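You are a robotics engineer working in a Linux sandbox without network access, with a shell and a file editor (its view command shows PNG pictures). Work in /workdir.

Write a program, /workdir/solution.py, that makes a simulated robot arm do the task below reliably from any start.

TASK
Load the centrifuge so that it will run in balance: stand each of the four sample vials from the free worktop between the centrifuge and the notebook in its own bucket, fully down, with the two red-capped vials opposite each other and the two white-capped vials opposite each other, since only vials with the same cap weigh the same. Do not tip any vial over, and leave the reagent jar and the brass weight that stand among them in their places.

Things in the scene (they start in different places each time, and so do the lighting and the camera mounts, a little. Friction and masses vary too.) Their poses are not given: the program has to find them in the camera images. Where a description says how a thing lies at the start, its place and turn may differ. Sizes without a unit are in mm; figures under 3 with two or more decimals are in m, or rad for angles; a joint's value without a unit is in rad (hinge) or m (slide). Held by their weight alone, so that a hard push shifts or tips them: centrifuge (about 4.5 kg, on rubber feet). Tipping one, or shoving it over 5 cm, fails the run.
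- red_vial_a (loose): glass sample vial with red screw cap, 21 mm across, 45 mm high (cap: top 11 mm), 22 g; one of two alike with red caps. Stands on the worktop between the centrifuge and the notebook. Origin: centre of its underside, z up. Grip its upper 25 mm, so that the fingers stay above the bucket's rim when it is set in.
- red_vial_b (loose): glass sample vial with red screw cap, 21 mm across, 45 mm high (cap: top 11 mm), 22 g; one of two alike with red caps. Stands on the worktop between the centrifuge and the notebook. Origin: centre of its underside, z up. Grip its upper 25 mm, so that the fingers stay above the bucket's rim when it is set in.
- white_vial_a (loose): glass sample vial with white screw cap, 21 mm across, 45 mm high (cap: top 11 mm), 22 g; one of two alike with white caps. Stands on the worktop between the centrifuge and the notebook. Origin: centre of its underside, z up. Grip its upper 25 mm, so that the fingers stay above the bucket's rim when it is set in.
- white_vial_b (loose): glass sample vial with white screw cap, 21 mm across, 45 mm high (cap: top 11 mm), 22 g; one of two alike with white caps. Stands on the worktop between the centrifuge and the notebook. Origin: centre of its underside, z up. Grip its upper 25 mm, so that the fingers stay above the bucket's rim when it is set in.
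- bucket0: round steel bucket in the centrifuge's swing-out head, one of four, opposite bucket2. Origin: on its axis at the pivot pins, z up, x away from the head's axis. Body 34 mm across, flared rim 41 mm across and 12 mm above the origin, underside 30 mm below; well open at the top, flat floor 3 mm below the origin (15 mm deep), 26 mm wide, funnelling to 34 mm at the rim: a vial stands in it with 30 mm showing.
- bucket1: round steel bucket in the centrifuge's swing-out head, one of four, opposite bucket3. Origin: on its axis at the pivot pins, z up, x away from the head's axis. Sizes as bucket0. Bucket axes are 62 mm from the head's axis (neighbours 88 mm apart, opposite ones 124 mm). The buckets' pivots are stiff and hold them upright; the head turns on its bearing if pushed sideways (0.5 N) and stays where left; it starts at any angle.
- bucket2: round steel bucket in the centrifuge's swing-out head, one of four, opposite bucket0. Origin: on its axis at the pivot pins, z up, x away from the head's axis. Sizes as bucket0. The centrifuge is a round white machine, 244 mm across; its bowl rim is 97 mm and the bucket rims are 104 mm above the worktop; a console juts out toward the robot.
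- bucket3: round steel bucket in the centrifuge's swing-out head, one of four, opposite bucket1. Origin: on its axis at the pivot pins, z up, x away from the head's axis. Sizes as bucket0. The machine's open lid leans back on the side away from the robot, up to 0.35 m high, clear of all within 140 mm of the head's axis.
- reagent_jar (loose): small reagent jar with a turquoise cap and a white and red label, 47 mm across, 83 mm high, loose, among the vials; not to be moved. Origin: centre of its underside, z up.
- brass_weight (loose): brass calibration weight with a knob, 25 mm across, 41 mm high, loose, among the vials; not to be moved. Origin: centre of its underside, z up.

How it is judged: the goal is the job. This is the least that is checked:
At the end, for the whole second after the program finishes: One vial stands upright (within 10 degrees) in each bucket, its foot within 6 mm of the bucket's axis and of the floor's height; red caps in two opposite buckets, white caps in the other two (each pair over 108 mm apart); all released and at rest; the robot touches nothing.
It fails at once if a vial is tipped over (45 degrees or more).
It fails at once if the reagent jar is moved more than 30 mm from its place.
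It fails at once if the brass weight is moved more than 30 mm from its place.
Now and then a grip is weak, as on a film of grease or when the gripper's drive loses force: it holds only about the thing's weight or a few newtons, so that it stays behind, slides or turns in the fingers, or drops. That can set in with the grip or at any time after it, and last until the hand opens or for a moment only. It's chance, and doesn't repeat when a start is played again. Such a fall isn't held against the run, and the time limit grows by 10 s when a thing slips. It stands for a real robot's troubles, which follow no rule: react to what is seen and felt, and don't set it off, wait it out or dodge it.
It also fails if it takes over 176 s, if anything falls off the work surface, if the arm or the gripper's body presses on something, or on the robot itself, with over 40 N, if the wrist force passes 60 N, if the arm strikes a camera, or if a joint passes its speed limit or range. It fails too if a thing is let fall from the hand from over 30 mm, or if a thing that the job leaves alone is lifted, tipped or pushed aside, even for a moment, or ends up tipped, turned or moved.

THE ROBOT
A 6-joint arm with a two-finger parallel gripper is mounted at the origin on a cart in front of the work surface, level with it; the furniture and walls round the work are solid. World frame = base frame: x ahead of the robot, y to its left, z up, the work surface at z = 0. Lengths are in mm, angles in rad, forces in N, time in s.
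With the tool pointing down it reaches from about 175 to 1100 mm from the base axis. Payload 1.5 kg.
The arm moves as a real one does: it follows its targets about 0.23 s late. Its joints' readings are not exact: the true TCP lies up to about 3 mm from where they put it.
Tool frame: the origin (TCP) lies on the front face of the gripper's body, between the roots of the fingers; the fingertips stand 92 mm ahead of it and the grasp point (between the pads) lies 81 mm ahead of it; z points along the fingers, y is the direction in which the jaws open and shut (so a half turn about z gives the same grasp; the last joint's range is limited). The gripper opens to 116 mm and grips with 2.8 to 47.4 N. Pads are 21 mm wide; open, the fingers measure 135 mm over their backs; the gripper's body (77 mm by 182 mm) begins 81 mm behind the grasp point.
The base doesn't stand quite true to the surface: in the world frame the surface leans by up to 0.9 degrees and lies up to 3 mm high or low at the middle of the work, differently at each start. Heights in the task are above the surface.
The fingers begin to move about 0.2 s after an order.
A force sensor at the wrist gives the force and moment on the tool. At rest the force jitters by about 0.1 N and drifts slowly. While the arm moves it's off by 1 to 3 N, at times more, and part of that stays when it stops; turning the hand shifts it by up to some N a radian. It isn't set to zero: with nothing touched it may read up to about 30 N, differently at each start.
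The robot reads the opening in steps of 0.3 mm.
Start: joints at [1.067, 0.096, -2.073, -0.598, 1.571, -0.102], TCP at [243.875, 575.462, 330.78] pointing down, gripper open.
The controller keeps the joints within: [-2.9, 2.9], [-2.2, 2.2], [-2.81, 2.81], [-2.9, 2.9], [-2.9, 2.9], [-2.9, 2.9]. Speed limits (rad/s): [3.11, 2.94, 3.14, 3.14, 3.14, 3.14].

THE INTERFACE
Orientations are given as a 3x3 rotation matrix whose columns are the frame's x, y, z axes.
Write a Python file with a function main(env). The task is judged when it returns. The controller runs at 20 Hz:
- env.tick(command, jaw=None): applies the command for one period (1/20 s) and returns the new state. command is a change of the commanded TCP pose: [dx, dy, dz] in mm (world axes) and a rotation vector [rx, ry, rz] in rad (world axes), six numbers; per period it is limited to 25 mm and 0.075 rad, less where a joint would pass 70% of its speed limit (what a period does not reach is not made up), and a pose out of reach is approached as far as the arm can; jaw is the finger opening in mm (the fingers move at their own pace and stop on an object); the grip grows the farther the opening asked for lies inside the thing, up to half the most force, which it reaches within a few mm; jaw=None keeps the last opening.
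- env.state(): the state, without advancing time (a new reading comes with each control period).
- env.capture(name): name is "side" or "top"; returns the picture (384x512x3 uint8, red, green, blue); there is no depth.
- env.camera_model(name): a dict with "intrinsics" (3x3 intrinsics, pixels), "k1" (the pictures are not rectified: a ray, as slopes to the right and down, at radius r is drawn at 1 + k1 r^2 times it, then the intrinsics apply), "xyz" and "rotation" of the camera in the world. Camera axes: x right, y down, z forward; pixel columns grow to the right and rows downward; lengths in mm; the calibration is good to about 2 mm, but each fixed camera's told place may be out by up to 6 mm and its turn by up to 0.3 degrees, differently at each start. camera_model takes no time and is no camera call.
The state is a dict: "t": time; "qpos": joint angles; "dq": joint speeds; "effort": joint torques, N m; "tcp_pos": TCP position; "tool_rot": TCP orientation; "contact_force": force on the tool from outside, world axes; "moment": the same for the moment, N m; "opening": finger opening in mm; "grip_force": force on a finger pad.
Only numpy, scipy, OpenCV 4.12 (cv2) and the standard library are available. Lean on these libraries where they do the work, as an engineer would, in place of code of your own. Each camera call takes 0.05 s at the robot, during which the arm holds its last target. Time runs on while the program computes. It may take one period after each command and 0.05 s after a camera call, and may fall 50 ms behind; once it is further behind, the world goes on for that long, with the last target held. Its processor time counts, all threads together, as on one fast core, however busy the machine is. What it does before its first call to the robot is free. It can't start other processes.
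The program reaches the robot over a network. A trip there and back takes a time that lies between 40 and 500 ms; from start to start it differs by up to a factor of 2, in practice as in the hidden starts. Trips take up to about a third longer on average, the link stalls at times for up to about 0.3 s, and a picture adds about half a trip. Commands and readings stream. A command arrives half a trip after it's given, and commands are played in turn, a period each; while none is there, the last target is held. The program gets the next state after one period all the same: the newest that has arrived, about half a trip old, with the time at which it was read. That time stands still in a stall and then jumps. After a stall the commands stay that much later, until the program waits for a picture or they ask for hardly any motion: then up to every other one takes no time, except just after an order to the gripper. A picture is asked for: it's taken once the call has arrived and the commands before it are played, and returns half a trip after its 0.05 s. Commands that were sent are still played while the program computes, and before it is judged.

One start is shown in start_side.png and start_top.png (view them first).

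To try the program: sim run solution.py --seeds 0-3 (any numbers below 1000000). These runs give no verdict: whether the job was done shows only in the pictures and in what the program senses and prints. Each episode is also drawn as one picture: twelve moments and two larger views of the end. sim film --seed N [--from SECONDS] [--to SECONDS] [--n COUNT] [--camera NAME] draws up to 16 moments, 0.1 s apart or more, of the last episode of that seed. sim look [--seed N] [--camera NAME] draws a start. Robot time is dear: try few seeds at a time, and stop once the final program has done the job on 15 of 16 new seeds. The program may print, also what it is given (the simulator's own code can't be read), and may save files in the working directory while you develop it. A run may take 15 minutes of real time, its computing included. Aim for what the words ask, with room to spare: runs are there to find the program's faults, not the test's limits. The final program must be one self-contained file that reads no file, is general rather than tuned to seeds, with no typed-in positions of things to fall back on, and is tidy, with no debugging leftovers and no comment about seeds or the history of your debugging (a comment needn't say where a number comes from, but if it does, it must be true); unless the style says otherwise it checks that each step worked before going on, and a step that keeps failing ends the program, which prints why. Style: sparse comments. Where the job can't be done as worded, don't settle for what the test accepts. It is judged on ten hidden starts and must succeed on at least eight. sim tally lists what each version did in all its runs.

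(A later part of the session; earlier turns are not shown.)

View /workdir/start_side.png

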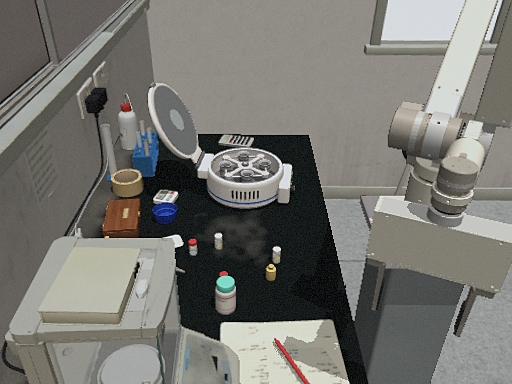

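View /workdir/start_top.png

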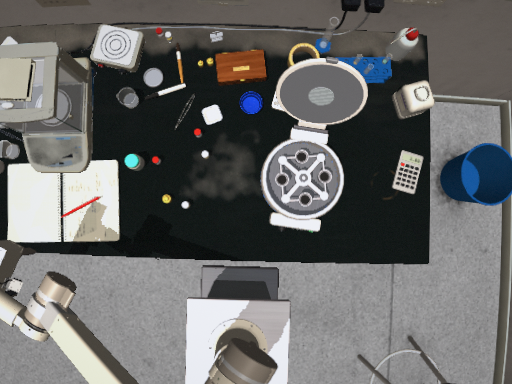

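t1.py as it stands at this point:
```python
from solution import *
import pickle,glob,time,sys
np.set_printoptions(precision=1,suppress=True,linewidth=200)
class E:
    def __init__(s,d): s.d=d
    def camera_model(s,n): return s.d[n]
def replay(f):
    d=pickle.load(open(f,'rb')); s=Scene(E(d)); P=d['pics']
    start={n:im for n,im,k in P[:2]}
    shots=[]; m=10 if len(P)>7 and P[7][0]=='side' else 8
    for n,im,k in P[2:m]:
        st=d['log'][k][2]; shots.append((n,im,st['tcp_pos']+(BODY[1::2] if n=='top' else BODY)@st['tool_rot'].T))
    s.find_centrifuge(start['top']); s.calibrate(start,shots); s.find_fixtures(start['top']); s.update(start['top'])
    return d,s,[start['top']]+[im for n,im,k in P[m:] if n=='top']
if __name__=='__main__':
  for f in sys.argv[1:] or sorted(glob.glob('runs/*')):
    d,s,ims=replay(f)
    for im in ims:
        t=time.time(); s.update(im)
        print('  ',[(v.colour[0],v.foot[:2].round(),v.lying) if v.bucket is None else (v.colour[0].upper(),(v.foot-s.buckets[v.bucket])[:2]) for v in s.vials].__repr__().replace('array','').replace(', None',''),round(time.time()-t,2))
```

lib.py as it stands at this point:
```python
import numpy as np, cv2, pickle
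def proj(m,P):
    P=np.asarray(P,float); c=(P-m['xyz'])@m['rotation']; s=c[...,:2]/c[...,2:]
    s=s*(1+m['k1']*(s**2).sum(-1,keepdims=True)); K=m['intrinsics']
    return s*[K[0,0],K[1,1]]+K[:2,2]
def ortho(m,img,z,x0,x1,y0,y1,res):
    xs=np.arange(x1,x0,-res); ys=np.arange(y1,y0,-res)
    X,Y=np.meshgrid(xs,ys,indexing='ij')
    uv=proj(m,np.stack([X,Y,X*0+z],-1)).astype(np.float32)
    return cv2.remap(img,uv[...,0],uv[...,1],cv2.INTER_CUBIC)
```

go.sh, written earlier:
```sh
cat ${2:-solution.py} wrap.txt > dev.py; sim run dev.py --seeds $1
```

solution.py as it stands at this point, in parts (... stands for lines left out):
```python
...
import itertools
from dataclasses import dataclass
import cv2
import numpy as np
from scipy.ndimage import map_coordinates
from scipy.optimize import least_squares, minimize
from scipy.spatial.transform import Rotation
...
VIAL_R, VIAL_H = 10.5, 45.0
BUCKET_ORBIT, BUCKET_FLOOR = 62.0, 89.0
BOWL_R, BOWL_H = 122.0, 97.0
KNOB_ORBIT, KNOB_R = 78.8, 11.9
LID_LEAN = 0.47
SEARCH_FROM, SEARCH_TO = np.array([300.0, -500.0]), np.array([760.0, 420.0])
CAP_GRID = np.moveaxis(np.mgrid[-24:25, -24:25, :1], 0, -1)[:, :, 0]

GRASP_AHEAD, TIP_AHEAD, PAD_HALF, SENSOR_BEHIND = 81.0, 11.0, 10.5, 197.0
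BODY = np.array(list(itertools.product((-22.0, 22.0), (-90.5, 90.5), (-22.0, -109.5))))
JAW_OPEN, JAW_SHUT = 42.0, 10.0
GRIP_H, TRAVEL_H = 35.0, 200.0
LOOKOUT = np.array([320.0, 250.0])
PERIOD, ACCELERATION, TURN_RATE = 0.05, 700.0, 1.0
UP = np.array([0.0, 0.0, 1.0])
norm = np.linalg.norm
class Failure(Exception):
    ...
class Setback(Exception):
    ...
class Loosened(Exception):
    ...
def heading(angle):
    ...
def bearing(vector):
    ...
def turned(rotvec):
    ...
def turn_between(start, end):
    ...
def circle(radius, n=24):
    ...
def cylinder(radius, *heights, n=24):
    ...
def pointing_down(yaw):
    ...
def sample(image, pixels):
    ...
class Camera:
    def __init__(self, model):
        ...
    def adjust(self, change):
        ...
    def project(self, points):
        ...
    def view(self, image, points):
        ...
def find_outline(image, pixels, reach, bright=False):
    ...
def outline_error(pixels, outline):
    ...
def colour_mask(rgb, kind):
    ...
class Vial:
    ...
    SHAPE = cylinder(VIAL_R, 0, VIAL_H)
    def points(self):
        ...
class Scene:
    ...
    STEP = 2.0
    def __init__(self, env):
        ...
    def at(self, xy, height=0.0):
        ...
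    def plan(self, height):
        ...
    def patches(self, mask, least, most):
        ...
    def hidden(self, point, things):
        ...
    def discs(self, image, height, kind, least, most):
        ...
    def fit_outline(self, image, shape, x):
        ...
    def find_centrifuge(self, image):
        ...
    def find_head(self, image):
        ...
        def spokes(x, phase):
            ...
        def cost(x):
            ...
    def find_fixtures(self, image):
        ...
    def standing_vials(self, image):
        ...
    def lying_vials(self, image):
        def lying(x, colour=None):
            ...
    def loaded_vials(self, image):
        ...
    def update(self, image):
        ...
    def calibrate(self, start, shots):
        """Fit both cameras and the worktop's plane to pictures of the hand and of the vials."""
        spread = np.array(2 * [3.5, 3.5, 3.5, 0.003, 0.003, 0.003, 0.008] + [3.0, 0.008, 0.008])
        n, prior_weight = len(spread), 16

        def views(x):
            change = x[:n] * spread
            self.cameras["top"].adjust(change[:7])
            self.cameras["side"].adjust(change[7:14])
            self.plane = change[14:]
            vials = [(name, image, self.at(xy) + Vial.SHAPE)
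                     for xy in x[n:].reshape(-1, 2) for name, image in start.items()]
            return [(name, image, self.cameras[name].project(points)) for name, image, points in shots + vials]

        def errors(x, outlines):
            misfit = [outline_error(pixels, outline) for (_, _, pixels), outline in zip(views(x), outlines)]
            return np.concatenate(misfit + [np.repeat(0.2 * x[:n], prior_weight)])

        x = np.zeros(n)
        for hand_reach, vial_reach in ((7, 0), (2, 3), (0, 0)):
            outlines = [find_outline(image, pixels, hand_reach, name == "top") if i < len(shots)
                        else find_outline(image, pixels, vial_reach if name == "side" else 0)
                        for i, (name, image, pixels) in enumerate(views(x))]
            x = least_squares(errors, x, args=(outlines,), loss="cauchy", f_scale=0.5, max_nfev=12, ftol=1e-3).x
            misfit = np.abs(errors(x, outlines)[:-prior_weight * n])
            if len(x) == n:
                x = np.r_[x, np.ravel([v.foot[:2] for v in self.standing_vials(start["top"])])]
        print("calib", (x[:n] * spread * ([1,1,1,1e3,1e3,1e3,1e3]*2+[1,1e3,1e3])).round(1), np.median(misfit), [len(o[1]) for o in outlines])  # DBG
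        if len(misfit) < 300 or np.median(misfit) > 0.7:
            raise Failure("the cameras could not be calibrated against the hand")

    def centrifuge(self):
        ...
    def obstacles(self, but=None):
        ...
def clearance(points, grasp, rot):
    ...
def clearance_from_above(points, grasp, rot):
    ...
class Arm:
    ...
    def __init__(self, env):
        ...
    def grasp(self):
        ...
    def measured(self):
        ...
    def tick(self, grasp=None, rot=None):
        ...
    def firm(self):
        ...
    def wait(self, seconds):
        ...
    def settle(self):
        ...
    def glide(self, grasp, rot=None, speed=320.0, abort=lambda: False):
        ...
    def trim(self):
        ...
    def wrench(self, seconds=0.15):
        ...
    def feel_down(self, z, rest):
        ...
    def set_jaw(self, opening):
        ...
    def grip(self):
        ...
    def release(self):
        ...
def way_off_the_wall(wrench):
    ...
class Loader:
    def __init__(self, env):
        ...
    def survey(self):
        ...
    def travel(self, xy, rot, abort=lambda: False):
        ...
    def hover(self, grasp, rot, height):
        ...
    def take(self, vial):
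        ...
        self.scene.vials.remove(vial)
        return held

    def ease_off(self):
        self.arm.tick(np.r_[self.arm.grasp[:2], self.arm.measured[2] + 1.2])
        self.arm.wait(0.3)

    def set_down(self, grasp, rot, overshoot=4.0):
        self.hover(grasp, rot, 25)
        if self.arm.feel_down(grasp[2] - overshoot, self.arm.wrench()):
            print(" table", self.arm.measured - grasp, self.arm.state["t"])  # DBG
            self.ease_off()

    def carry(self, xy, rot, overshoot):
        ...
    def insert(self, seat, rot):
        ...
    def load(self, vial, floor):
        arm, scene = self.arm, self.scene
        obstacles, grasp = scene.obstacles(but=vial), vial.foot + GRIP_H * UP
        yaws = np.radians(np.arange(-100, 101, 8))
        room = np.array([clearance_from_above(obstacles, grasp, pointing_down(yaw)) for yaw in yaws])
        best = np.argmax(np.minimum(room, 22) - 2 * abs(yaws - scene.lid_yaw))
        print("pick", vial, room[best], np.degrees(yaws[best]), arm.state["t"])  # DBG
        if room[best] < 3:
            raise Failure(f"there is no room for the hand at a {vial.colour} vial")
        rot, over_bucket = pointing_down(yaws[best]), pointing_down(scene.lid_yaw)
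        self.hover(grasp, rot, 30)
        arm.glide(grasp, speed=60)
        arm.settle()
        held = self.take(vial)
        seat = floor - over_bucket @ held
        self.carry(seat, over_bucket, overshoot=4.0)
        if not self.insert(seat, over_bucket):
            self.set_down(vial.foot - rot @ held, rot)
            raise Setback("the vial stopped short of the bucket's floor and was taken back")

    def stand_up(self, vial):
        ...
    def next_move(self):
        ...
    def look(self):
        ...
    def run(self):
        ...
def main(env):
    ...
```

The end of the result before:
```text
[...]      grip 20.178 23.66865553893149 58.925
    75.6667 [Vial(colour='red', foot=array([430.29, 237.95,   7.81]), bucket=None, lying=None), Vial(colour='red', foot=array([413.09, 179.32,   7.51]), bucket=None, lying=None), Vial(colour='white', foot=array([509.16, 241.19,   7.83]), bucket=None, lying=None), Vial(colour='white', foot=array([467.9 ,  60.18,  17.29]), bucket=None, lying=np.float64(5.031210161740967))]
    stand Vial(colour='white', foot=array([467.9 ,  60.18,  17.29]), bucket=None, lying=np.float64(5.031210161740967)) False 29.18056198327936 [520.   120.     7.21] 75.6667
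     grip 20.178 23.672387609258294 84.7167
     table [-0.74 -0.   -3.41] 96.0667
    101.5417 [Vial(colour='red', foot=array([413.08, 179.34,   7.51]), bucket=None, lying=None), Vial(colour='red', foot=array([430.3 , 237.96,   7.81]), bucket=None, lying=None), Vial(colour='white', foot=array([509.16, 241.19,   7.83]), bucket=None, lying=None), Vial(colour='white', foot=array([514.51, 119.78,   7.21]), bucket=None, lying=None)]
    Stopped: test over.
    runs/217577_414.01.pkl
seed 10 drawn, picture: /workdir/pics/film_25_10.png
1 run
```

```bash
cd /workdir; cat > t3.py <<'E'
from t1 import *
import io,contextlib
zs=np.arange(78,104,1.); A=[]
for f in sorted(glob.glob('runs/*')):
    with contextlib.redirect_stdout(io.StringIO()): d,s,ims=replay(f)
    n,im,k=d['pics'][3]; st=d['log'][k][2]; c=s.cameras['side']; r=[]
    for sg in (1,-1):
        P=st['tcp_pos']+np.array([[[10.5,sg*y,z] for y in (24,25.5,27)] for z in zs])@st['tool_rot'].T
        p=sample(im.mean(2),c.project(P)).mean(1); hi,lo=p[:6].mean(),p[-6:].mean()
        if lo<55 and 20<hi-lo<90 and p[:6].std()<8: r.append(zs[0]-.5+((p-lo)/(hi-lo)).sum()); A.append(r[-1])
    dips=[round(b['t'],1) for (_,j,a),(_,_,b) in zip(d['log'],d['log'][1:]) if j<20 and a['grip_force']>20>b['grip_force']]
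    print(f,np.array(r),s.plane*[1,1e3,1e3],dips)
print(np.median(A),np.std(A))
E
python3 t3.py
```

```text
runs/215655_410.88.pkl [91.3 91.2] [ 6.1 -2.2  5.3] []
runs/215656_427.56.pkl [] [2.4 0.3 1.1] []
runs/215806_392.83.pkl [] [3.6 0.7 7.3] []
runs/215909_387.30.pkl [91.8] [3.2 0.3 8.6] [58.3]
runs/215915_390.81.pkl [91.1 89.3] [2.7 2.9 2.7] []
runs/215944_409.85.pkl [] [ 5.8 -3.3  0.1] []
runs/215946_424.71.pkl [90.8 89.7] [ 3.6 -2.   3.3] []
runs/216048_401.87.pkl [90.7 90.2] [ 6.5 -1.5  7.2] []
runs/216051_393.13.pkl [89.7 90.3] [ 2.3 -2.9  0.6] []
runs/216815_398.76.pkl [91.1] [ 0.9 -1.8 -1. ] []
runs/217315_414.01.pkl [91.6] [6.8 0.  5.2] [60.3]
runs/217577_414.01.pkl [91.6] [6.8 0.  5.2] [38.8]
90.935146870063 0.7457418650981217
```

```bash
cd /workdir; sed -i 's/(-22.0, -109.5)/(-20.7, -108.2)/; s/overshoot=4.0/overshoot=6.0/' solution.py; sh go.sh 11-18 2>&1 | sed 's/Vial(colour=//; s/bucket=None, lying=None)//; s/array//g' | cut -c1-200
```

```text
seed 11: ran (95.67 s, 0.67 s of it while the program computed)
  peaks (forces smoothed over 0.04 s; joint_speed as a share of its limit): {'wrist_N': 14.06, 'joint_speed': 0.29}
  printed:
    calib [ 4.4  0.2  0.2  0.8 -2.2 -3.6 -2.9 -4.1  0.3  1.1  0.6  1.7 -3.8 -9.  -0.8 -0.2 -1. ] 0.285750471354973 [96, 80, 108, 28, 120, 49, 99, 103, 37, 69, 38, 68, 39, 72, 39, 62]
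    load [] 4
    pick 'white', foot=([661.21,  -0.67,  -0.74]),  27.831037508607686 -20.0 14.5833
     grip 20.52 23.699890743009746 21.3917
     contact [-0.4  -0.26 -1.22] 29.45 23.700527521432377
    load [('white', ([ 0.5, -0.5]))] 4
    pick 'red', foot=([566.29, 172.26,  -0.9 ]),  29.901893264048546 -20.0 34.5667
     grip 20.52 23.70005686846298 40.6417
     contact [-0.01 -0.21  1.03] 48.6 23.700062416160108
    load [('red', ([-0.2, -0.1])), ('white', ([ 0.6, -1. ]))] 4
    pick 'red', foot=([405.45, 186.87,  -0.89]),  52.89133897829834 -20.0 53.8583
     grip 20.178 23.700071990833855 59.6417
     contact [-0.27  0.42  2.2 ] 68.0667 23.7004659608915
    load [('red', ([-0.4,  0.2])), ('white', ([ 0.6, -0.6])), ('red', ([0.3, 0.8]))] 4
    pick 'white', foot=([469.95, 258.3 ,  -0.97]),  60.68229541918576 -20.0 73.4083
     grip 20.52 23.700180970049587 79.15
     contact [-0.34 -0.13  2.43] 87.8 23.70024229146111
    load [('red', ([-0.4,  0.1])), ('white', ([ 0.8, -0.9])), ('red', ([-0.1,  0.7])), ('white', ([ 0.4, -1.4]))] 4
    load [('red', ([-0.4,  0.1])), ('white', ([ 0.8, -0.9])), ('red', ([-0.1,  0.7])), ('white', ([ 0.4, -1.4]))] 4
    All four vials are seen in their buckets, with like caps opposite.
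    runs/217811_379.74.pkl
seed 12: ran (104.13 s, 0.77 s of it while the program computed)
  peaks (forces smoothed over 0.04 s; joint_speed as a share of its limit): {'wrist_N': 14.34, 'joint_speed': 0.29}
  printed:
    calib [ 5.  -0.8  0.7 -3.   4.1  1.8 -3.3 -2.9 -1.6  1.3 -1.  -1.5  0.2 -6.3  3.2 -1.4 -1.3] 0.3112461919312892 [101, 98, 110, 107, 133, 49, 110, 111, 38, 71, 39, 68, 36, 67, 33, 63]
    load [] 4
    pick 'white', foot=([460.54,  52.75,   3.3 ]),  54.643317756237984 -12.000000000000002 15.1417
     grip 20.178 23.699228269125218 22.9583
     contact [-0.35  0.03  1.46] 31.8167 23.701797247621435
    load [('white', ([ 0.9, -1.7]))] 4
    pick 'white', foot=([464.48, 149.88,   3.17]),  66.81664536743408 -12.000000000000002 37.5583
     grip 20.178 23.699945781929728 43.6417
     contact [-0.33 -0.14  3.49] 52.7833 23.70125409029015
    load [('white', ([ 0.9, -1.6])), ('white', ([ 0.8, -2.1]))] 4
    pick 'red', foot=([615.83, 185.07,   2.91]),  24.594578210583226 -12.000000000000002 58.95
     grip 20.52 23.699913132622896 65.1583
     contact [-0.41  0.06  1.23] 74.3833 23.70101743030318
    load [('red', ([-0.4,  0.9])), ('white', ([ 1.3, -1.9])), ('white', ([ 0.4, -1.9]))] 4
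    pick 'red', foot=([419.83, 248.45,   3.1 ]),  139.3642821751311 -12.000000000000002 80.3833
     grip 20.178 23.700069915739732 86.075
     contact [0.   0.4  3.28] 95.475 23.700481353789655
    load [('red', ([-0.2,  0.7])), ('white', ([ 0.9, -1.6])), ('red', ([0.4, 1.8])), ('white', ([ 0.8, -2.1]))] 4
    load [('red', ([-0.2,  0.7])), ('white', ([ 0.9, -1.6])), ('red', ([0.4, 1.8])), ('white', ([ 0.8, -2.1]))] 4
    All four vials are seen in their buckets, with like caps opposite.
    runs/217830_377.52.pkl
seed 13: ran (103.12 s, 0.79 s of it while the program computed)
  peaks (forces smoothed over 0.04 s; joint_speed as a share of its limit): {'wrist_N': 12.99, 'joint_speed': 0.42}
  printed:
    calib [ -2.1   0.1  -0.4  -2.1   1.    2.1  -1.1   1.7  -0.6   2.2   1.5  -1.8   1.1 -10.2   2.6   0.7  -1.4] 0.3196789597403651 [95, 76, 115, 23, 143, 76, 120, 113, 40, 71, 37, 65, 37, 48, 41, 74
    load [] 4
    pick 'white', foot=([581.95, 120.29,   2.51]),  22.879358836196765 -52.0 14.9333
     grip 20.52 23.699882226756017 22.5
     contact [-0.23  0.02 -1.25] 31.1333 23.700520808379224
    load [('white', ([ 0.3, -0.7]))] 4
    pick 'red', foot=([511.23, 154.64,   2.41]),  72.22062617365506 -12.000000000000002 36.475
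     grip 20.52 23.698322132913745 42.4917
     contact [-0.28 -0.15 -2.57] 51.2667 23.699728141946252
    load [('red', ([0.4, 0.4])), ('white', ([ 0., -1.]))] 4
    pick 'red', foot=([628.56, 243.6 ,   2.38]),  41.63022081650098 -12.000000000000002 56.9083
     grip 20.52 23.698283703006382 63.1667
     contact [-0.28 -0.17 -1.77] 73.075 23.700398361386306
    load [('red', ([0.4, 0. ])), ('white', ([ 0.1, -0.7])), ('red', ([0.5, 0.4]))] 4
    pick 'white', foot=([521.72, 305.85,   2.21]),  30.556233189722953 -12.000000000000002 78.5167
     grip 20.52 23.6967734452503 84.4667
     contact [-0.15 -0.15 -3.73] 94.8333 23.698228432204473
    load [('red', ([0.4, 0.1])), ('white', ([ 0., -1.])), ('red', ([0.1, 0.3])), ('white', ([ 1.3, -1.3]))] 4
    load [('red', ([0.4, 0.1])), ('white', ([ 0., -1.])), ('red', ([0.1, 0.3])), ('white', ([ 1.3, -1.3]))] 4
    All four vials are seen in their buckets, with like caps opposite.
    runs/217829_422.83.pkl
seed 14: ran (95.37 s, 0.71 s of it while the program computed)
  peaks (forces smoothed over 0.04 s; joint_speed as a share of its limit): {'wrist_N': 15.74, 'joint_speed': 0.29}
  printed:
    calib [ 3.  -3.3  0.3 -2.6  0.9 -5.8 -1.1 -3.1 -2.1  3.2 -0.  -0.8 -2.1 -8.4  1.8 -3.3 -2.4] 0.2746705224911068 [93, 91, 108, 70, 128, 46, 102, 91, 33, 61, 42, 72, 35, 65, 40, 72]
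    load [] 4
    pick 'red', foot=([447.61, -18.96,   2.19]),  43.43167009125779 12.000000000000002 13.475
     grip 20.52 23.697701298522702 20.7
     contact [-0.37 -0.05  1.72] 27.7917 23.699763596706873
    load [('red', ([-0.7,  0.5]))] 4
    pick 'white', foot=([411.37, 105.89,   2.01]),  96.39063106341418 12.000000000000002 33.5333
     grip 20.178 23.69913278802329 39.1583
     contact [-0.43 -0.07  1.63] 47.0083 23.702232837406143
    load [('red', ([-0.5,  0.5])), ('white', ([ 1.5, -1.3]))] 4
    pick 'white', foot=([459.63, 274.07,   1.45]),  63.22697594200248 12.000000000000002 52.4167
     grip 20.52 23.69794807073049 57.65
     contact [-0.37 -0.18  3.01] 66.2 23.700130152919883
    load [('red', ([-0.7,  0.5])), ('white', ([ 1.5, -1.3])), ('white', ([ 0.2, -1.2]))] 4
    pick 'red', foot=([640.42, 267.  ,   0.87]),  26.761617682456965 12.000000000000002 71.9917
     grip 20.52 23.696069562772664 77.9083
     contact [-0.25 -0.08 -0.37] 87.6 23.69949958715324
    load [('red', ([-0.2,  0.4])), ('white', ([ 1.6, -1.9])), ('red', ([0.3, 0.7])), ('white', ([ 0.5, -1.5]))] 4
    load [('red', ([-0.2,  0.4])), ('white', ([ 1.6, -1.9])), ('red', ([0.3, 0.7])), ('white', ([ 0.5, -1.5]))] 4
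    All four vials are seen in their buckets, with like caps opposite.
    runs/217815_377.05.pkl
seed 15: ran (101.8 s, 0.78 s of it while the program computed)
  peaks (forces smoothed over 0.04 s; joint_speed as a share of its limit): {'wrist_N': 14.34, 'joint_speed': 0.29}
  printed:
    calib [-0.1 -1.8  0.4 -0.6  0.  -3.  -2.5 -0.8 -3.7  3.1 -1.  -1.3  4.  -6.2  2.  -2.2  4.4] 0.32195837476685085 [69, 100, 110, 81, 133, 37, 103, 112, 36, 61, 40, 59, 38, 66, 40, 72]
    load [] 4
    pick 'red', foot=([537.25, -13.53,   1.69]),  58.037027251087586 -12.000000000000002 14.65
     grip 20.178 23.692341948030986 21.7
     contact [-0.15 -0.22 -1.8 ] 29.9417 23.69955325429917
    load [('red', ([-0.2,  0.5]))] 5
    pick 'white', foot=([529.94, 139.35,   2.38]),  27.04469661492788 -12.000000000000002 35.8583
     grip 20.52 23.6868514153079 41.9833
     contact [ 0.02  0.18 -3.06] 50.8083 23.69552399203485
    load [('red', ([-0.1,  0.6])), ('white', ([ 0.5, -1.2]))] 5
    pick 'red', foot=([576.26, 190.95,   2.5 ]),  22.94720421233368 -20.0 56.3167
     grip 20.52 23.684107271183166 62.3583
     no contact [-0.49  0.19 -4.1 ]
    load [('red', ([-0.2,  0.5])), ('white', ([ 0.7, -1.1])), ('red', ([-0.4,  1.6]))] 4
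    pick 'white', foot=([399.59, 277.56,   3.27]),  92.5090246736488 -12.000000000000002 77.6667
     grip 20.52 23.68439375609713 83.2333
     contact [-0.04  0.31 -3.72] 93.2 23.691427477098365
    load [('red', ([0.2, 0.6])), ('white', ([ 0.6, -0.8])), ('red', ([0. , 1.6])), ('white', ([1.1, 0. ]))] 5
    load [('red', ([0.2, 0.6])), ('white', ([ 0.6, -0.8])), ('red', ([0. , 1.6])), ('white', ([1.1, 0. ]))] 5
    All four vials are seen in their buckets, with like caps opposite.
    runs/217997_386.69.pkl
seed 16: ran (96.31 s, 0.78 s of it while the program computed)
  peaks (forces smoothed over 0.04 s; joint_speed as a share of its limit): {'wrist_N': 15.88, 'joint_speed': 0.29}
  printed:
    calib [ 1.5  2.4 -0.1  0.9 -1.6  0.7 -0.5 -1.6  0.1  0.8  1.1  0.4 -0.7 -9.5  3.6 -0.7  1.7] 0.3285237210091623 [99, 94, 109, 64, 132, 72, 120, 123, 37, 62, 38, 71, 39, 69, 35, 65]
    load [] 4
    pick 'red', foot=([621.86,  50.09,   3.51]),  42.82285439865938 -4.0 14.45
     grip 20.52 23.69861268929526 21.6333
     contact [-0.33 -0.13  1.35] 29.1833 23.699659018693637
    load [('red', ([-0.1,  0.3]))] 4
    pick 'white', foot=([486.43, 120.19,   3.73]),  37.83227552667996 -4.0 34.725
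     grip 20.52 23.69794610097813 40.75
     contact [-0.25 -0.14  1.91] 48.5083 23.700503985322143
    load [('red', ([-0.2,  0.4])), ('white', ([ 1.6, -1.6]))] 4
    pick 'white', foot=([613.7 , 211.06,   3.79]),  33.682111729902914 -4.0 53.6583
     grip 20.52 23.698050496400356 59.75
     contact [-0.34 -0.08  3.35] 68.0 23.69980152917833
    load [('red', ([0.3, 0.2])), ('white', ([ 1.4, -1.4])), ('white', ([ 1.4, -0.9]))] 4
    pick 'red', foot=([477.52, 269.58,   3.99]),  27.121725088554754 -4.0 73.6083
     grip 20.52 23.699622335346078 79.3667
     contact [0.09 0.31 3.77] 88.3083 23.702593730980368
    load [('red', ([0., 0.])), ('white', ([ 1.6, -1.9])), ('red', ([0.8, 0.6])), ('white', ([ 1.6, -1.6]))] 4
    load [('red', ([0., 0.])), ('white', ([ 1.6, -1.9])), ('red', ([0.8, 0.6])), ('white', ([ 1.6, -1.6]))] 4
    All four vials are seen in their buckets, with like caps opposite.
    runs/217993_387.62.pkl
seed 17: ran (105.6 s, 0.66 s of it while the program computed)
  peaks (forces smoothed over 0.04 s; joint_speed as a share of its limit): {'wrist_N': 13.18, 'joint_speed': 0.29}
  printed:
    calib [ 3.8 -0.7  0.8 -2.3 -1.4  0.5 -3.3  0.7 -0.6 -0.5  2.2 -1.6  1.2 -5.9  6.2 -3.1  5.4] 0.3320461857910004 [94, 85, 108, 85, 127, 46, 112, 104, 34, 62, 40, 71, 41, 70, 39, 63]
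    load [] 4
    pick 'red', foot=([479.16,  27.66,   6.19]),  27.766746837788173 -4.0 15.375
     grip 20.178 23.693669277640197 22.8417
     contact [-0.3   0.   -1.42] 31.3167 23.703210452393932
    load [('red', ([-0.8,  0.1]))] 4
    pick 'white', foot=([458.24, 235.71,   7.37]),  23.316000577479297 28.0 36.9167
     grip 20.178 23.695929422719928 42.7667
     contact [-0.12  0.22 -3.62] 52.875 23.702063116979843
    load [('red', ([-1.1,  0.5])), ('white', ([ 2.5, -0.6]))] 4
    pick 'white', foot=([615.48, 237.78,   6.89]),  55.99360621403906 -4.0 58.725
     grip 20.52 23.685302127189516 64.8667
     no contact [-0.46  0.1  -4.04]
    load [('red', ([-1. ,  0.5])), ('white', ([ 2.5, -0.4])), ('white', ([ 0.2, -0.3]))] 4
    pick 'red', foot=([539.14, 256.49,   7.23]),  87.41683019121162 -4.0 80.5333
     grip 20.52 23.683962039867765 86.525
     no contact [-0.29  0.35 -4.09]
    load [('red', ([-0.9,  0.3])), ('white', ([ 2. , -0.5])), ('red', ([-0.3,  1.8])), ('white', ([ 0.2, -0.5]))] 4
    load [('red', ([-0.9,  0.3])), ('white', ([ 2. , -0.5])), ('red', ([-0.3,  1.8])), ('white', ([ 0.2, -0.5]))] 4
    All four vials are seen in their buckets, with like caps opposite.
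    runs/218015_402.97.pkl
seed 18: ran (99.19 s, 0.62 s of it while the program computed)
  peaks (forces smoothed over 0.04 s; joint_speed as a share of its limit): {'wrist_N': 15.96, 'joint_speed': 0.28}
  printed:
    calib [-1.1 -1.8  1.  -2.7  0.7 -1.  -6.5 -1.8 -3.8  3.5 -0.5 -0.   1.8 -3.5  4.7 -0.1  3.1] 0.31164430063549275 [87, 92, 106, 88, 125, 38, 105, 112, 42, 73, 38, 64, 39, 71, 37, 61]
    load [] 4
    pick 'white', foot=([619.12,   8.45,   4.56]),  44.971665549800804 -12.000000000000002 15.0833
     grip 20.52 23.69744976346965 22.4833
     contact [ 0.34 -0.1  -2.62] 31.6 23.700354933803283
    load [('white', ([ 1.6, -1.1]))] 3
    pick 'red', foot=([625.6 ,  95.45,   4.83]),  98.36121188803014 -12.000000000000002 37.3
     grip 20.862000000000002 2.8733310475945473 43.8583
     grip 20.862000000000002 3.1336914002895355 45.5917
    Trying again: no firm grip on the vial.
    46.6 [624.7   95.32  38.37]
    load [('white', ([ 1.6, -1.1]))] 3
    pick 'red', foot=([625.65,  95.06,   4.83]),  98.65871453446879 -12.000000000000002 51.2083
     grip 20.52 23.696252703666687 57.6417
     contact [ 0.21 -0.32 -1.53] 67.0833 23.703569769859314
    load [('red', ([-0.5,  0.5])), ('white', ([ 1.9, -1.4]))] 3
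    pick 'red', foot=([626.67, 321.01,   5.53]),  88.629130469289 -12.000000000000002 72.9417
     grip 20.52 23.696905667020474 79.1
     contact [ 0.07 -0.05 -2.29] 90.6 23.69969727100397
    load [('red', ([-0.9,  0.3])), ('white', ([ 1.4, -1.1])), ('red', ([0.4, 1.4]))] 3
    Stopped: a vial is out of sight or cannot be brought to its bucket.
    runs/218000_363.80.pkl
seed 11 drawn, picture: /workdir/pics/film_33_11.png
seed 12 drawn, picture: /workdir/pics/film_33_12.png
seed 13 drawn, picture: /workdir/pics/film_33_13.png
seed 14 drawn, picture: /workdir/pics/film_33_14.png
seed 15 drawn, picture: /workdir/pics/film_33_15.png
seed 16 drawn, picture: /workdir/pics/film_33_16.png
seed 17 drawn, picture: /workdir/pics/film_33_17.png
seed 18 drawn, picture: /workdir/pics/film_33_18.png
8 run
```

```bash
cd /workdir; python3 t1.py runs/217997_386.69.pkl runs/218000_363.80.pkl | cut -c1-220; python3 -c "
from lib import *
T=[]
for f in ('217997_386.69','218000_363.80'):
    d=pickle.load(open(f'runs/{f}.pkl','rb'))
    T.append(np.hstack([ortho(d['top'],d['pics'][k][1],45,280,780,-500,450,1.) for k in (0,10)]))
cv2.imwrite('a.png',np.vstack(T)[...,::-1])
"
cat > t4.py <<'E'
import pickle,glob,io,contextlib,sys,numpy as np
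np.set_printoptions(precision=1,suppress=True,linewidth=200)
class E:
    def __init__(s,d): s.d=d
    def camera_model(s,n): return s.d[n]
D=[pickle.load(open(f,'rb')) for f in sorted(glob.glob('runs/*')) if f>'runs/2178']
def pairs(d):
    out=[];L=d['log'];G=lambda s:s['tcp_pos']+81*s['tool_rot'][:,2]
    for i in range(1,len(L)):
        if L[i][1]<20<L[i-1][1]: g=G(L[i][2]); i0=i
        if L[i][1]>20>L[i-1][1] and G(L[i][2])[2]>100:
            f0=L[i-40][2]['contact_force'][2]
            k=next((k for k in range(i-40,i) if L[k][2]['contact_force'][2]-f0>2.5),None)
            out.append((g,G(L[k][2]) if k else G(L[i][2])-[0,0,1]))
    return out
def test(*reps):
    src=open('solution.py').read()
    for a,b in reps: assert a in src,a; src=src.replace(a,b)
    import types; M=types.ModuleType('m'); sys.modules['m']=M; exec(src,M.__dict__); R=[];P0=[]
    for d in D:
        s=M.Scene(E(d)); P=d['pics']; start={n:im for n,im,k in P[:2]}
        shots=[(n,im,d['log'][k][2]['tcp_pos']+(M.BODY[1::2] if n=='top' else M.BODY)@d['log'][k][2]['tool_rot'].T) for n,im,k in P[2:10]]
        with contextlib.redirect_stdout(io.StringIO()): s.find_centrifuge(start['top']); s.calibrate(start,shots)
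        R.append(np.array([t[2]-g[2]-89-s.at(t)[2]+s.at(g)[2] for g,t in pairs(d)])); P0.append(s.plane[0])
    r=np.concatenate(R); print(reps,'\n  mean %.2f sd %.2f max %.1f'%(r.mean(),r.std(),abs(r).max()),np.array([x.mean() for x in R]),np.array(P0))
if __name__=='__main__':
    test()
    for v in ('0.015','0.03','0.1'): test(('[3.0, 0.008, 0.008]',f'[6.0, {v}, {v}]'))
    test(('[3.0, 0.008, 0.008]',f'[6.0, .03, .03]'),('0.2 * x[:n]','0.1 * x[:n]'))
E
python3 t4.py
```

View /workdir/a.png

```text
calib [-0.1 -1.8  0.4 -0.6  0.  -3.  -2.5 -0.8 -3.7  3.1 -1.  -1.3  4.  -6.2  2.  -2.2  4.4] 0.32195837476685085 [69, 100, 110, 81, 133, 37, 103, 112, 36, 61, 40, 59, 38, 66, 40, 72]
   [('r', ([576., 191.])), ('r', ([537., -14.])), ('w', ([530., 139.])), ('w', ([400., 278.]))] 0.2
   [('r', ([576., 191.])), ('w', ([530., 139.])), ('w', ([400., 278.])), ('w', ([306., 369.]), np.float64(1.5805366423743477)), ('R', ([0.1, 0.5]))] 0.2
   [('r', ([576., 191.])), ('w', ([400., 278.])), ('w', ([306., 370.]), np.float64(1.573195314313122)), ('R', ([-0.1,  0.6])), ('W', ([ 0.5, -1. ]))] 0.17
   [('w', ([400., 278.])), ('R', ([-0.2,  0.5])), ('W', ([ 0.7, -1.1])), ('R', ([-0.4,  1.6]))] 0.11
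   [('w', ([306., 369.]), np.float64(1.5805366423743477)), ('R', ([0. , 0.4])), ('W', ([ 0.6, -0.8])), ('R', ([-0.2,  1.5])), ('W', ([1. , 0.2]))] 0.1
calib [-1.1 -1.8  1.  -2.7  0.7 -1.  -6.5 -1.8 -3.8  3.5 -0.5 -0.   1.8 -3.5  4.7 -0.1  3.1] 0.31164430063549275 [87, 92, 106, 88, 125, 38, 105, 112, 42, 73, 38, 64, 39, 71, 37, 61]
   [('r', ([626.,  95.])), ('r', ([627., 321.])), ('w', ([384., 282.])), ('w', ([619.,   8.]))] 0.19
   [('r', ([626.,  95.])), ('r', ([627., 321.])), ('W', ([ 1.6, -1.1]))] 0.15
   [('r', ([627., 321.])), ('r', ([626.,  95.])), ('W', ([ 1.6, -1.1]))] 0.14
   [('r', ([627., 321.])), ('R', ([-0.5,  0.5])), ('W', ([ 1.9, -1.4]))] 0.12
   [('R', ([-0.9,  0.3])), ('W', ([ 1.9, -1.3])), ('R', ([0.5, 1.5]))] 0.09
() 
  mean -0.46 sd 2.83 max 5.6 [ 1.2  1.5 -2.3  2.4  2.6 -3.5 -2.1 -3.9] [-0.8  1.8  2.6  3.2  3.6  2.   4.7  6.2]
(('[3.0, 0.008, 0.008]', '[6.0, 0.015, 0.015]'),) 
  mean -0.62 sd 2.41 max 5.4 [ 1.1  0.  -3.5  1.2  2.6 -3.1 -1.6 -1.9] [-1.2  2.2  3.7  4.1  4.   2.   5.   6.1]
(('[3.0, 0.008, 0.008]', '[6.0, 0.03, 0.03]'),) 
  mean -0.54 sd 2.95 max 7.2 [-0.2 -2.5 -4.9  0.7  3.1 -3.  -0.1  2.8] [-0.2  2.8  4.4  4.1  3.9  2.   4.1  4.3]
(('[3.0, 0.008, 0.008]', '[6.0, 0.1, 0.1]'),) 
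  mean -0.88 sd 3.78 max 7.7 [-1.1 -3.3 -5.7 -4.   3.6 -2.2  2.6  3.9] [-0.1  3.   5.   4.8  3.8  2.2  3.6  4. ]
(('[3.0, 0.008, 0.008]', '[6.0, .03, .03]'), ('0.2 * x[:n]', '0.1 * x[:n]')) 
  mean -0.63 sd 3.09 max 8.9 [-0.8 -0.1 -6.2 -2.1  1.4 -2.2  2.3  3.3] [-1.1  1.4  3.8  4.7  3.6  1.6  2.9  3.5]
```

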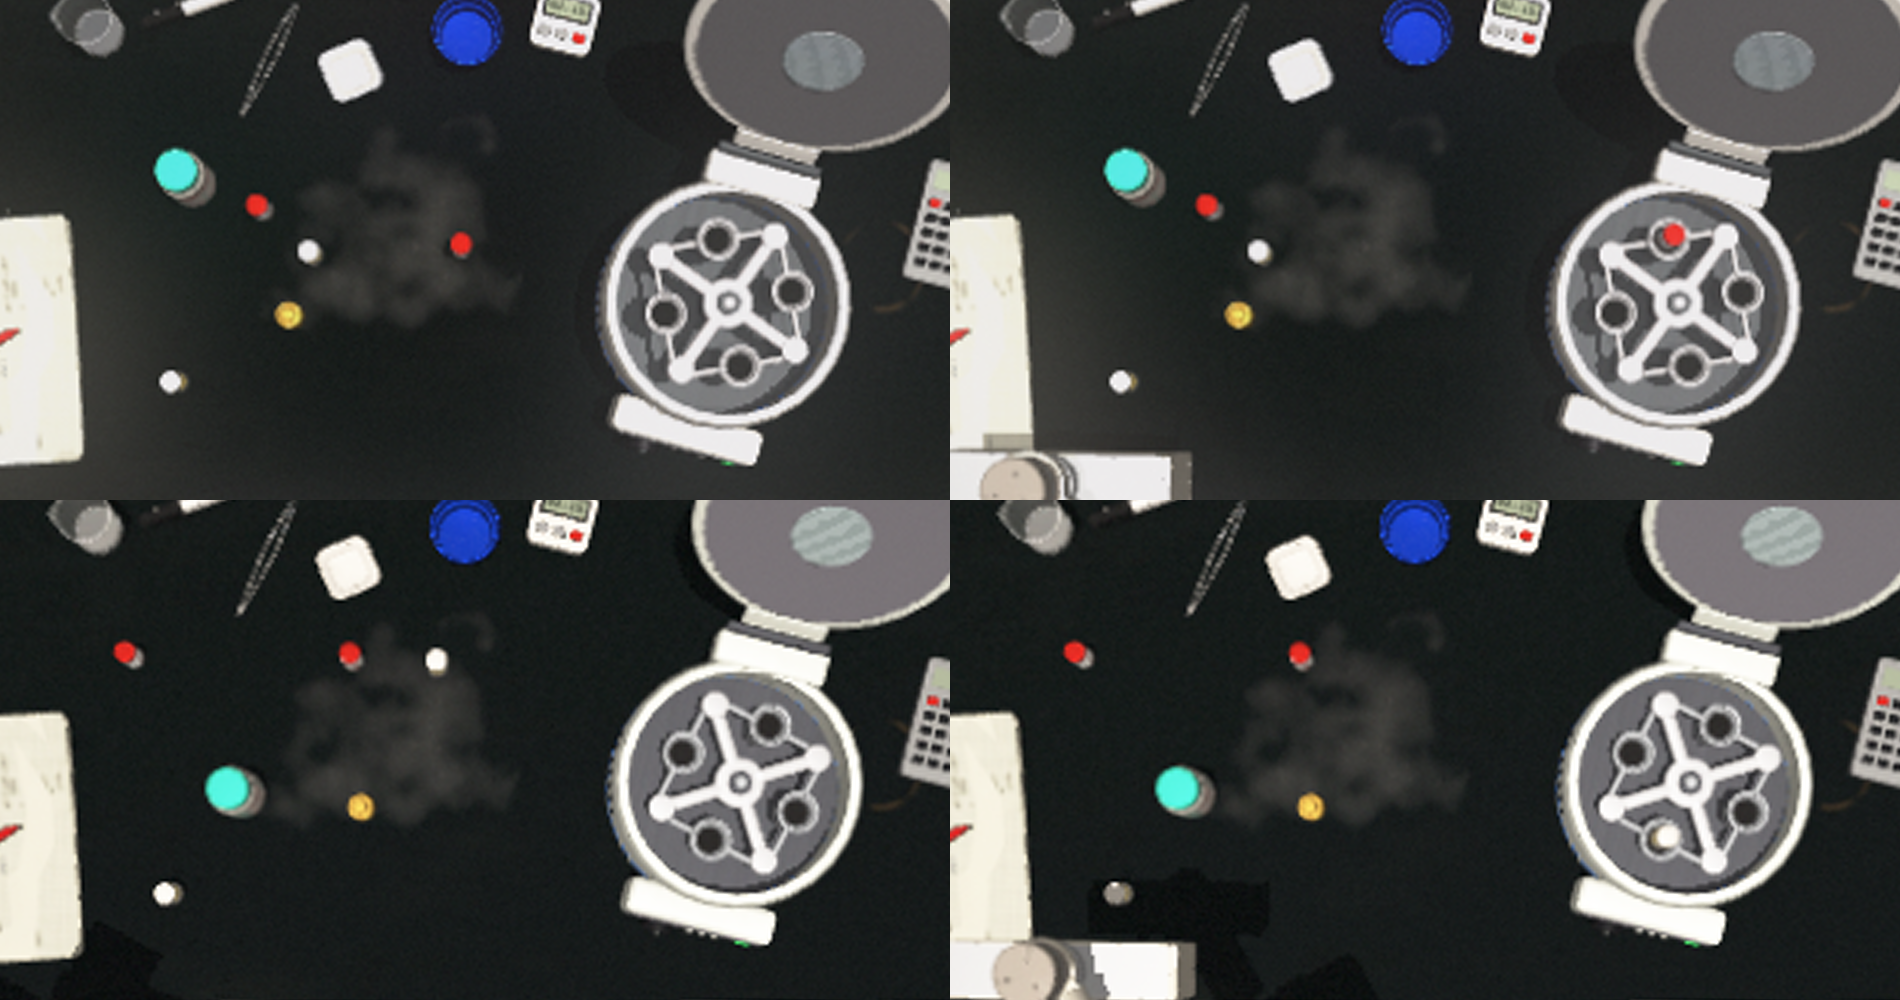

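```bash
cd /workdir; python3 - <<'E'
s=open('solution.py').read()
def rep(a,b):
    global s
    assert s.count(a)==1,a
    s=s.replace(a,b)
rep('''            vials = [(name, image, self.at(xy) + Vial.SHAPE)
                     for xy in x[n:].reshape(-1, 2) for name, image in start.items()]
''','''            things = [(name, image, self.at(xy) + shape)
                      for xy, shape in zip(x[n:].reshape(-1, 2), shapes) for name, image in start.items()]
''')
rep('in shots + vials]','in shots + things]')
rep('''        n, prior_weight = len(spread), 16
''','''        n, prior_weight = len(spread), 16
        shapes = [cylinder(BOWL_R, 12, 90, n=48)] + 4 * [Vial.SHAPE]
''')
rep('''                x = np.r_[x, np.ravel([v.foot[:2] for v in self.standing_vials(start["top"])])]''','''                self.find_centrifuge(start["top"])
                x = np.r_[x, self.hub[:2], np.ravel([v.foot[:2] for v in self.standing_vials(start["top"])[:4]])]''')
rep('vial_reach if','thing_reach if'); rep('hand_reach, vial_reach','hand_reach, thing_reach')
rep('[3.0, 0.008, 0.008]','[5.0, 0.012, 0.012]')
open('solution.py','w').write(s)
E
cat > t5.py <<'E'
from t4 import *
test()
A='cylinder(BOWL_R, 12, 90, n=48)'
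for b in ('cylinder(121, 8, 92, n=48)','cylinder(120, 12, 94, n=48)','cylinder(118, 10, 94, n=48)'): test((A,b))
E
python3 t5.py
cat > t6.py <<'E'
from t1 import *
T=[]
for f in sorted(glob.glob('runs/*'))[-8:-4]:
    d,s,ims=replay(f); row=[]
    for n,im,k in d['pics'][:2]:
        c=s.cameras[n]; px=c.project(s.hub+cylinder(BOWL_R,12,90,n=48)); o=find_outline(im,px,0); e=outline_error(px,o)
        a=np.degrees(np.arctan2(o[0][:,1],o[0][:,0])); print(n,[(b,round(float(np.median(e[abs(a-b)<20])),1)) for b in range(-135,181,45) if (abs(a-b)<20).sum()>2])
        x0,y0=(px.mean(0)-55).astype(int); z=cv2.resize(im[y0:y0+110,x0:x0+110],None,fx=4,fy=4,interpolation=cv2.INTER_CUBIC)
        for u in (px-[x0,y0]+.5)*4: cv2.circle(z,tuple(u.astype(int)),1,(255,0,0),-1)
        row.append(z)
    T.append(np.vstack(row))
cv2.imwrite('a.png',np.hstack(T)[...,::-1])
E
python3 t6.py | grep -v calib
```

View /workdir/a.png

```text
() 
  mean 1.64 sd 2.86 max 6.9 [-0.1  4.7  3.2  1.5  4.5 -3.5  0.9  1.7] [-5.1 -4.  -5.   1.6 -3.1  0.3  1.9  1.1]
(('cylinder(BOWL_R, 12, 90, n=48)', 'cylinder(121, 8, 92, n=48)'),) 
  mean -3.35 sd 1.75 max 8.4 [-5.7 -2.3 -3.2 -2.8 -2.  -5.4 -2.7 -2.5] [-0.7  0.4 -0.1  2.4  2.9 -0.2  3.5  2.5]
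(('cylinder(BOWL_R, 12, 90, n=48)', 'cylinder(120, 12, 94, n=48)'),) 
  mean -0.53 sd 1.56 max 4.6 [-1.9  0.6  0.7 -0.3  1.4 -2.6 -0.9 -1.3] [0.2 1.4 1.2 3.4 4.5 0.6 4.2 4.4]
(('cylinder(BOWL_R, 12, 90, n=48)', 'cylinder(118, 10, 94, n=48)'),) 
  mean -2.66 sd 1.84 max 6.8 [-3.8 -2.4 -0.9 -3.2  0.1 -4.6 -3.  -3.6] [2.3 3.5 4.3 5.7 6.9 2.6 6.3 6.5]
top [(-135, 0.0), (-90, -0.0), (-45, 0.2), (0, 0.3), (45, 0.4), (90, 0.5), (135, 0.3), (180, 0.3)]
side [(-90, -0.2), (-45, 0.4), (0, 0.9), (90, 0.1), (135, 0.1), (180, -0.6)]
top [(-135, 0.5), (-90, 0.2), (-45, 0.1), (0, -0.0), (45, 0.2), (90, 0.1), (135, 0.3), (180, 0.3)]
side [(-135, 0.1), (-90, -0.4), (-45, 0.1), (45, 0.4), (90, -0.0), (135, 0.2), (180, -0.4)]
top [(-135, 0.4), (-45, 0.3), (0, 0.3), (45, 0.3), (135, 0.1), (180, 0.6)]
side [(-135, 0.3), (-90, -0.1), (-45, -0.2), (45, 0.1), (90, -0.1), (135, 0.2), (180, -0.2)]
top [(-135, 0.5), (-90, 0.5), (-45, 0.2), (0, 0.5), (45, 0.6), (135, 0.5), (180, 0.5)]
side [(-45, 0.1), (45, 0.6), (90, -0.0), (135, 0.4), (180, -0.7)]
```

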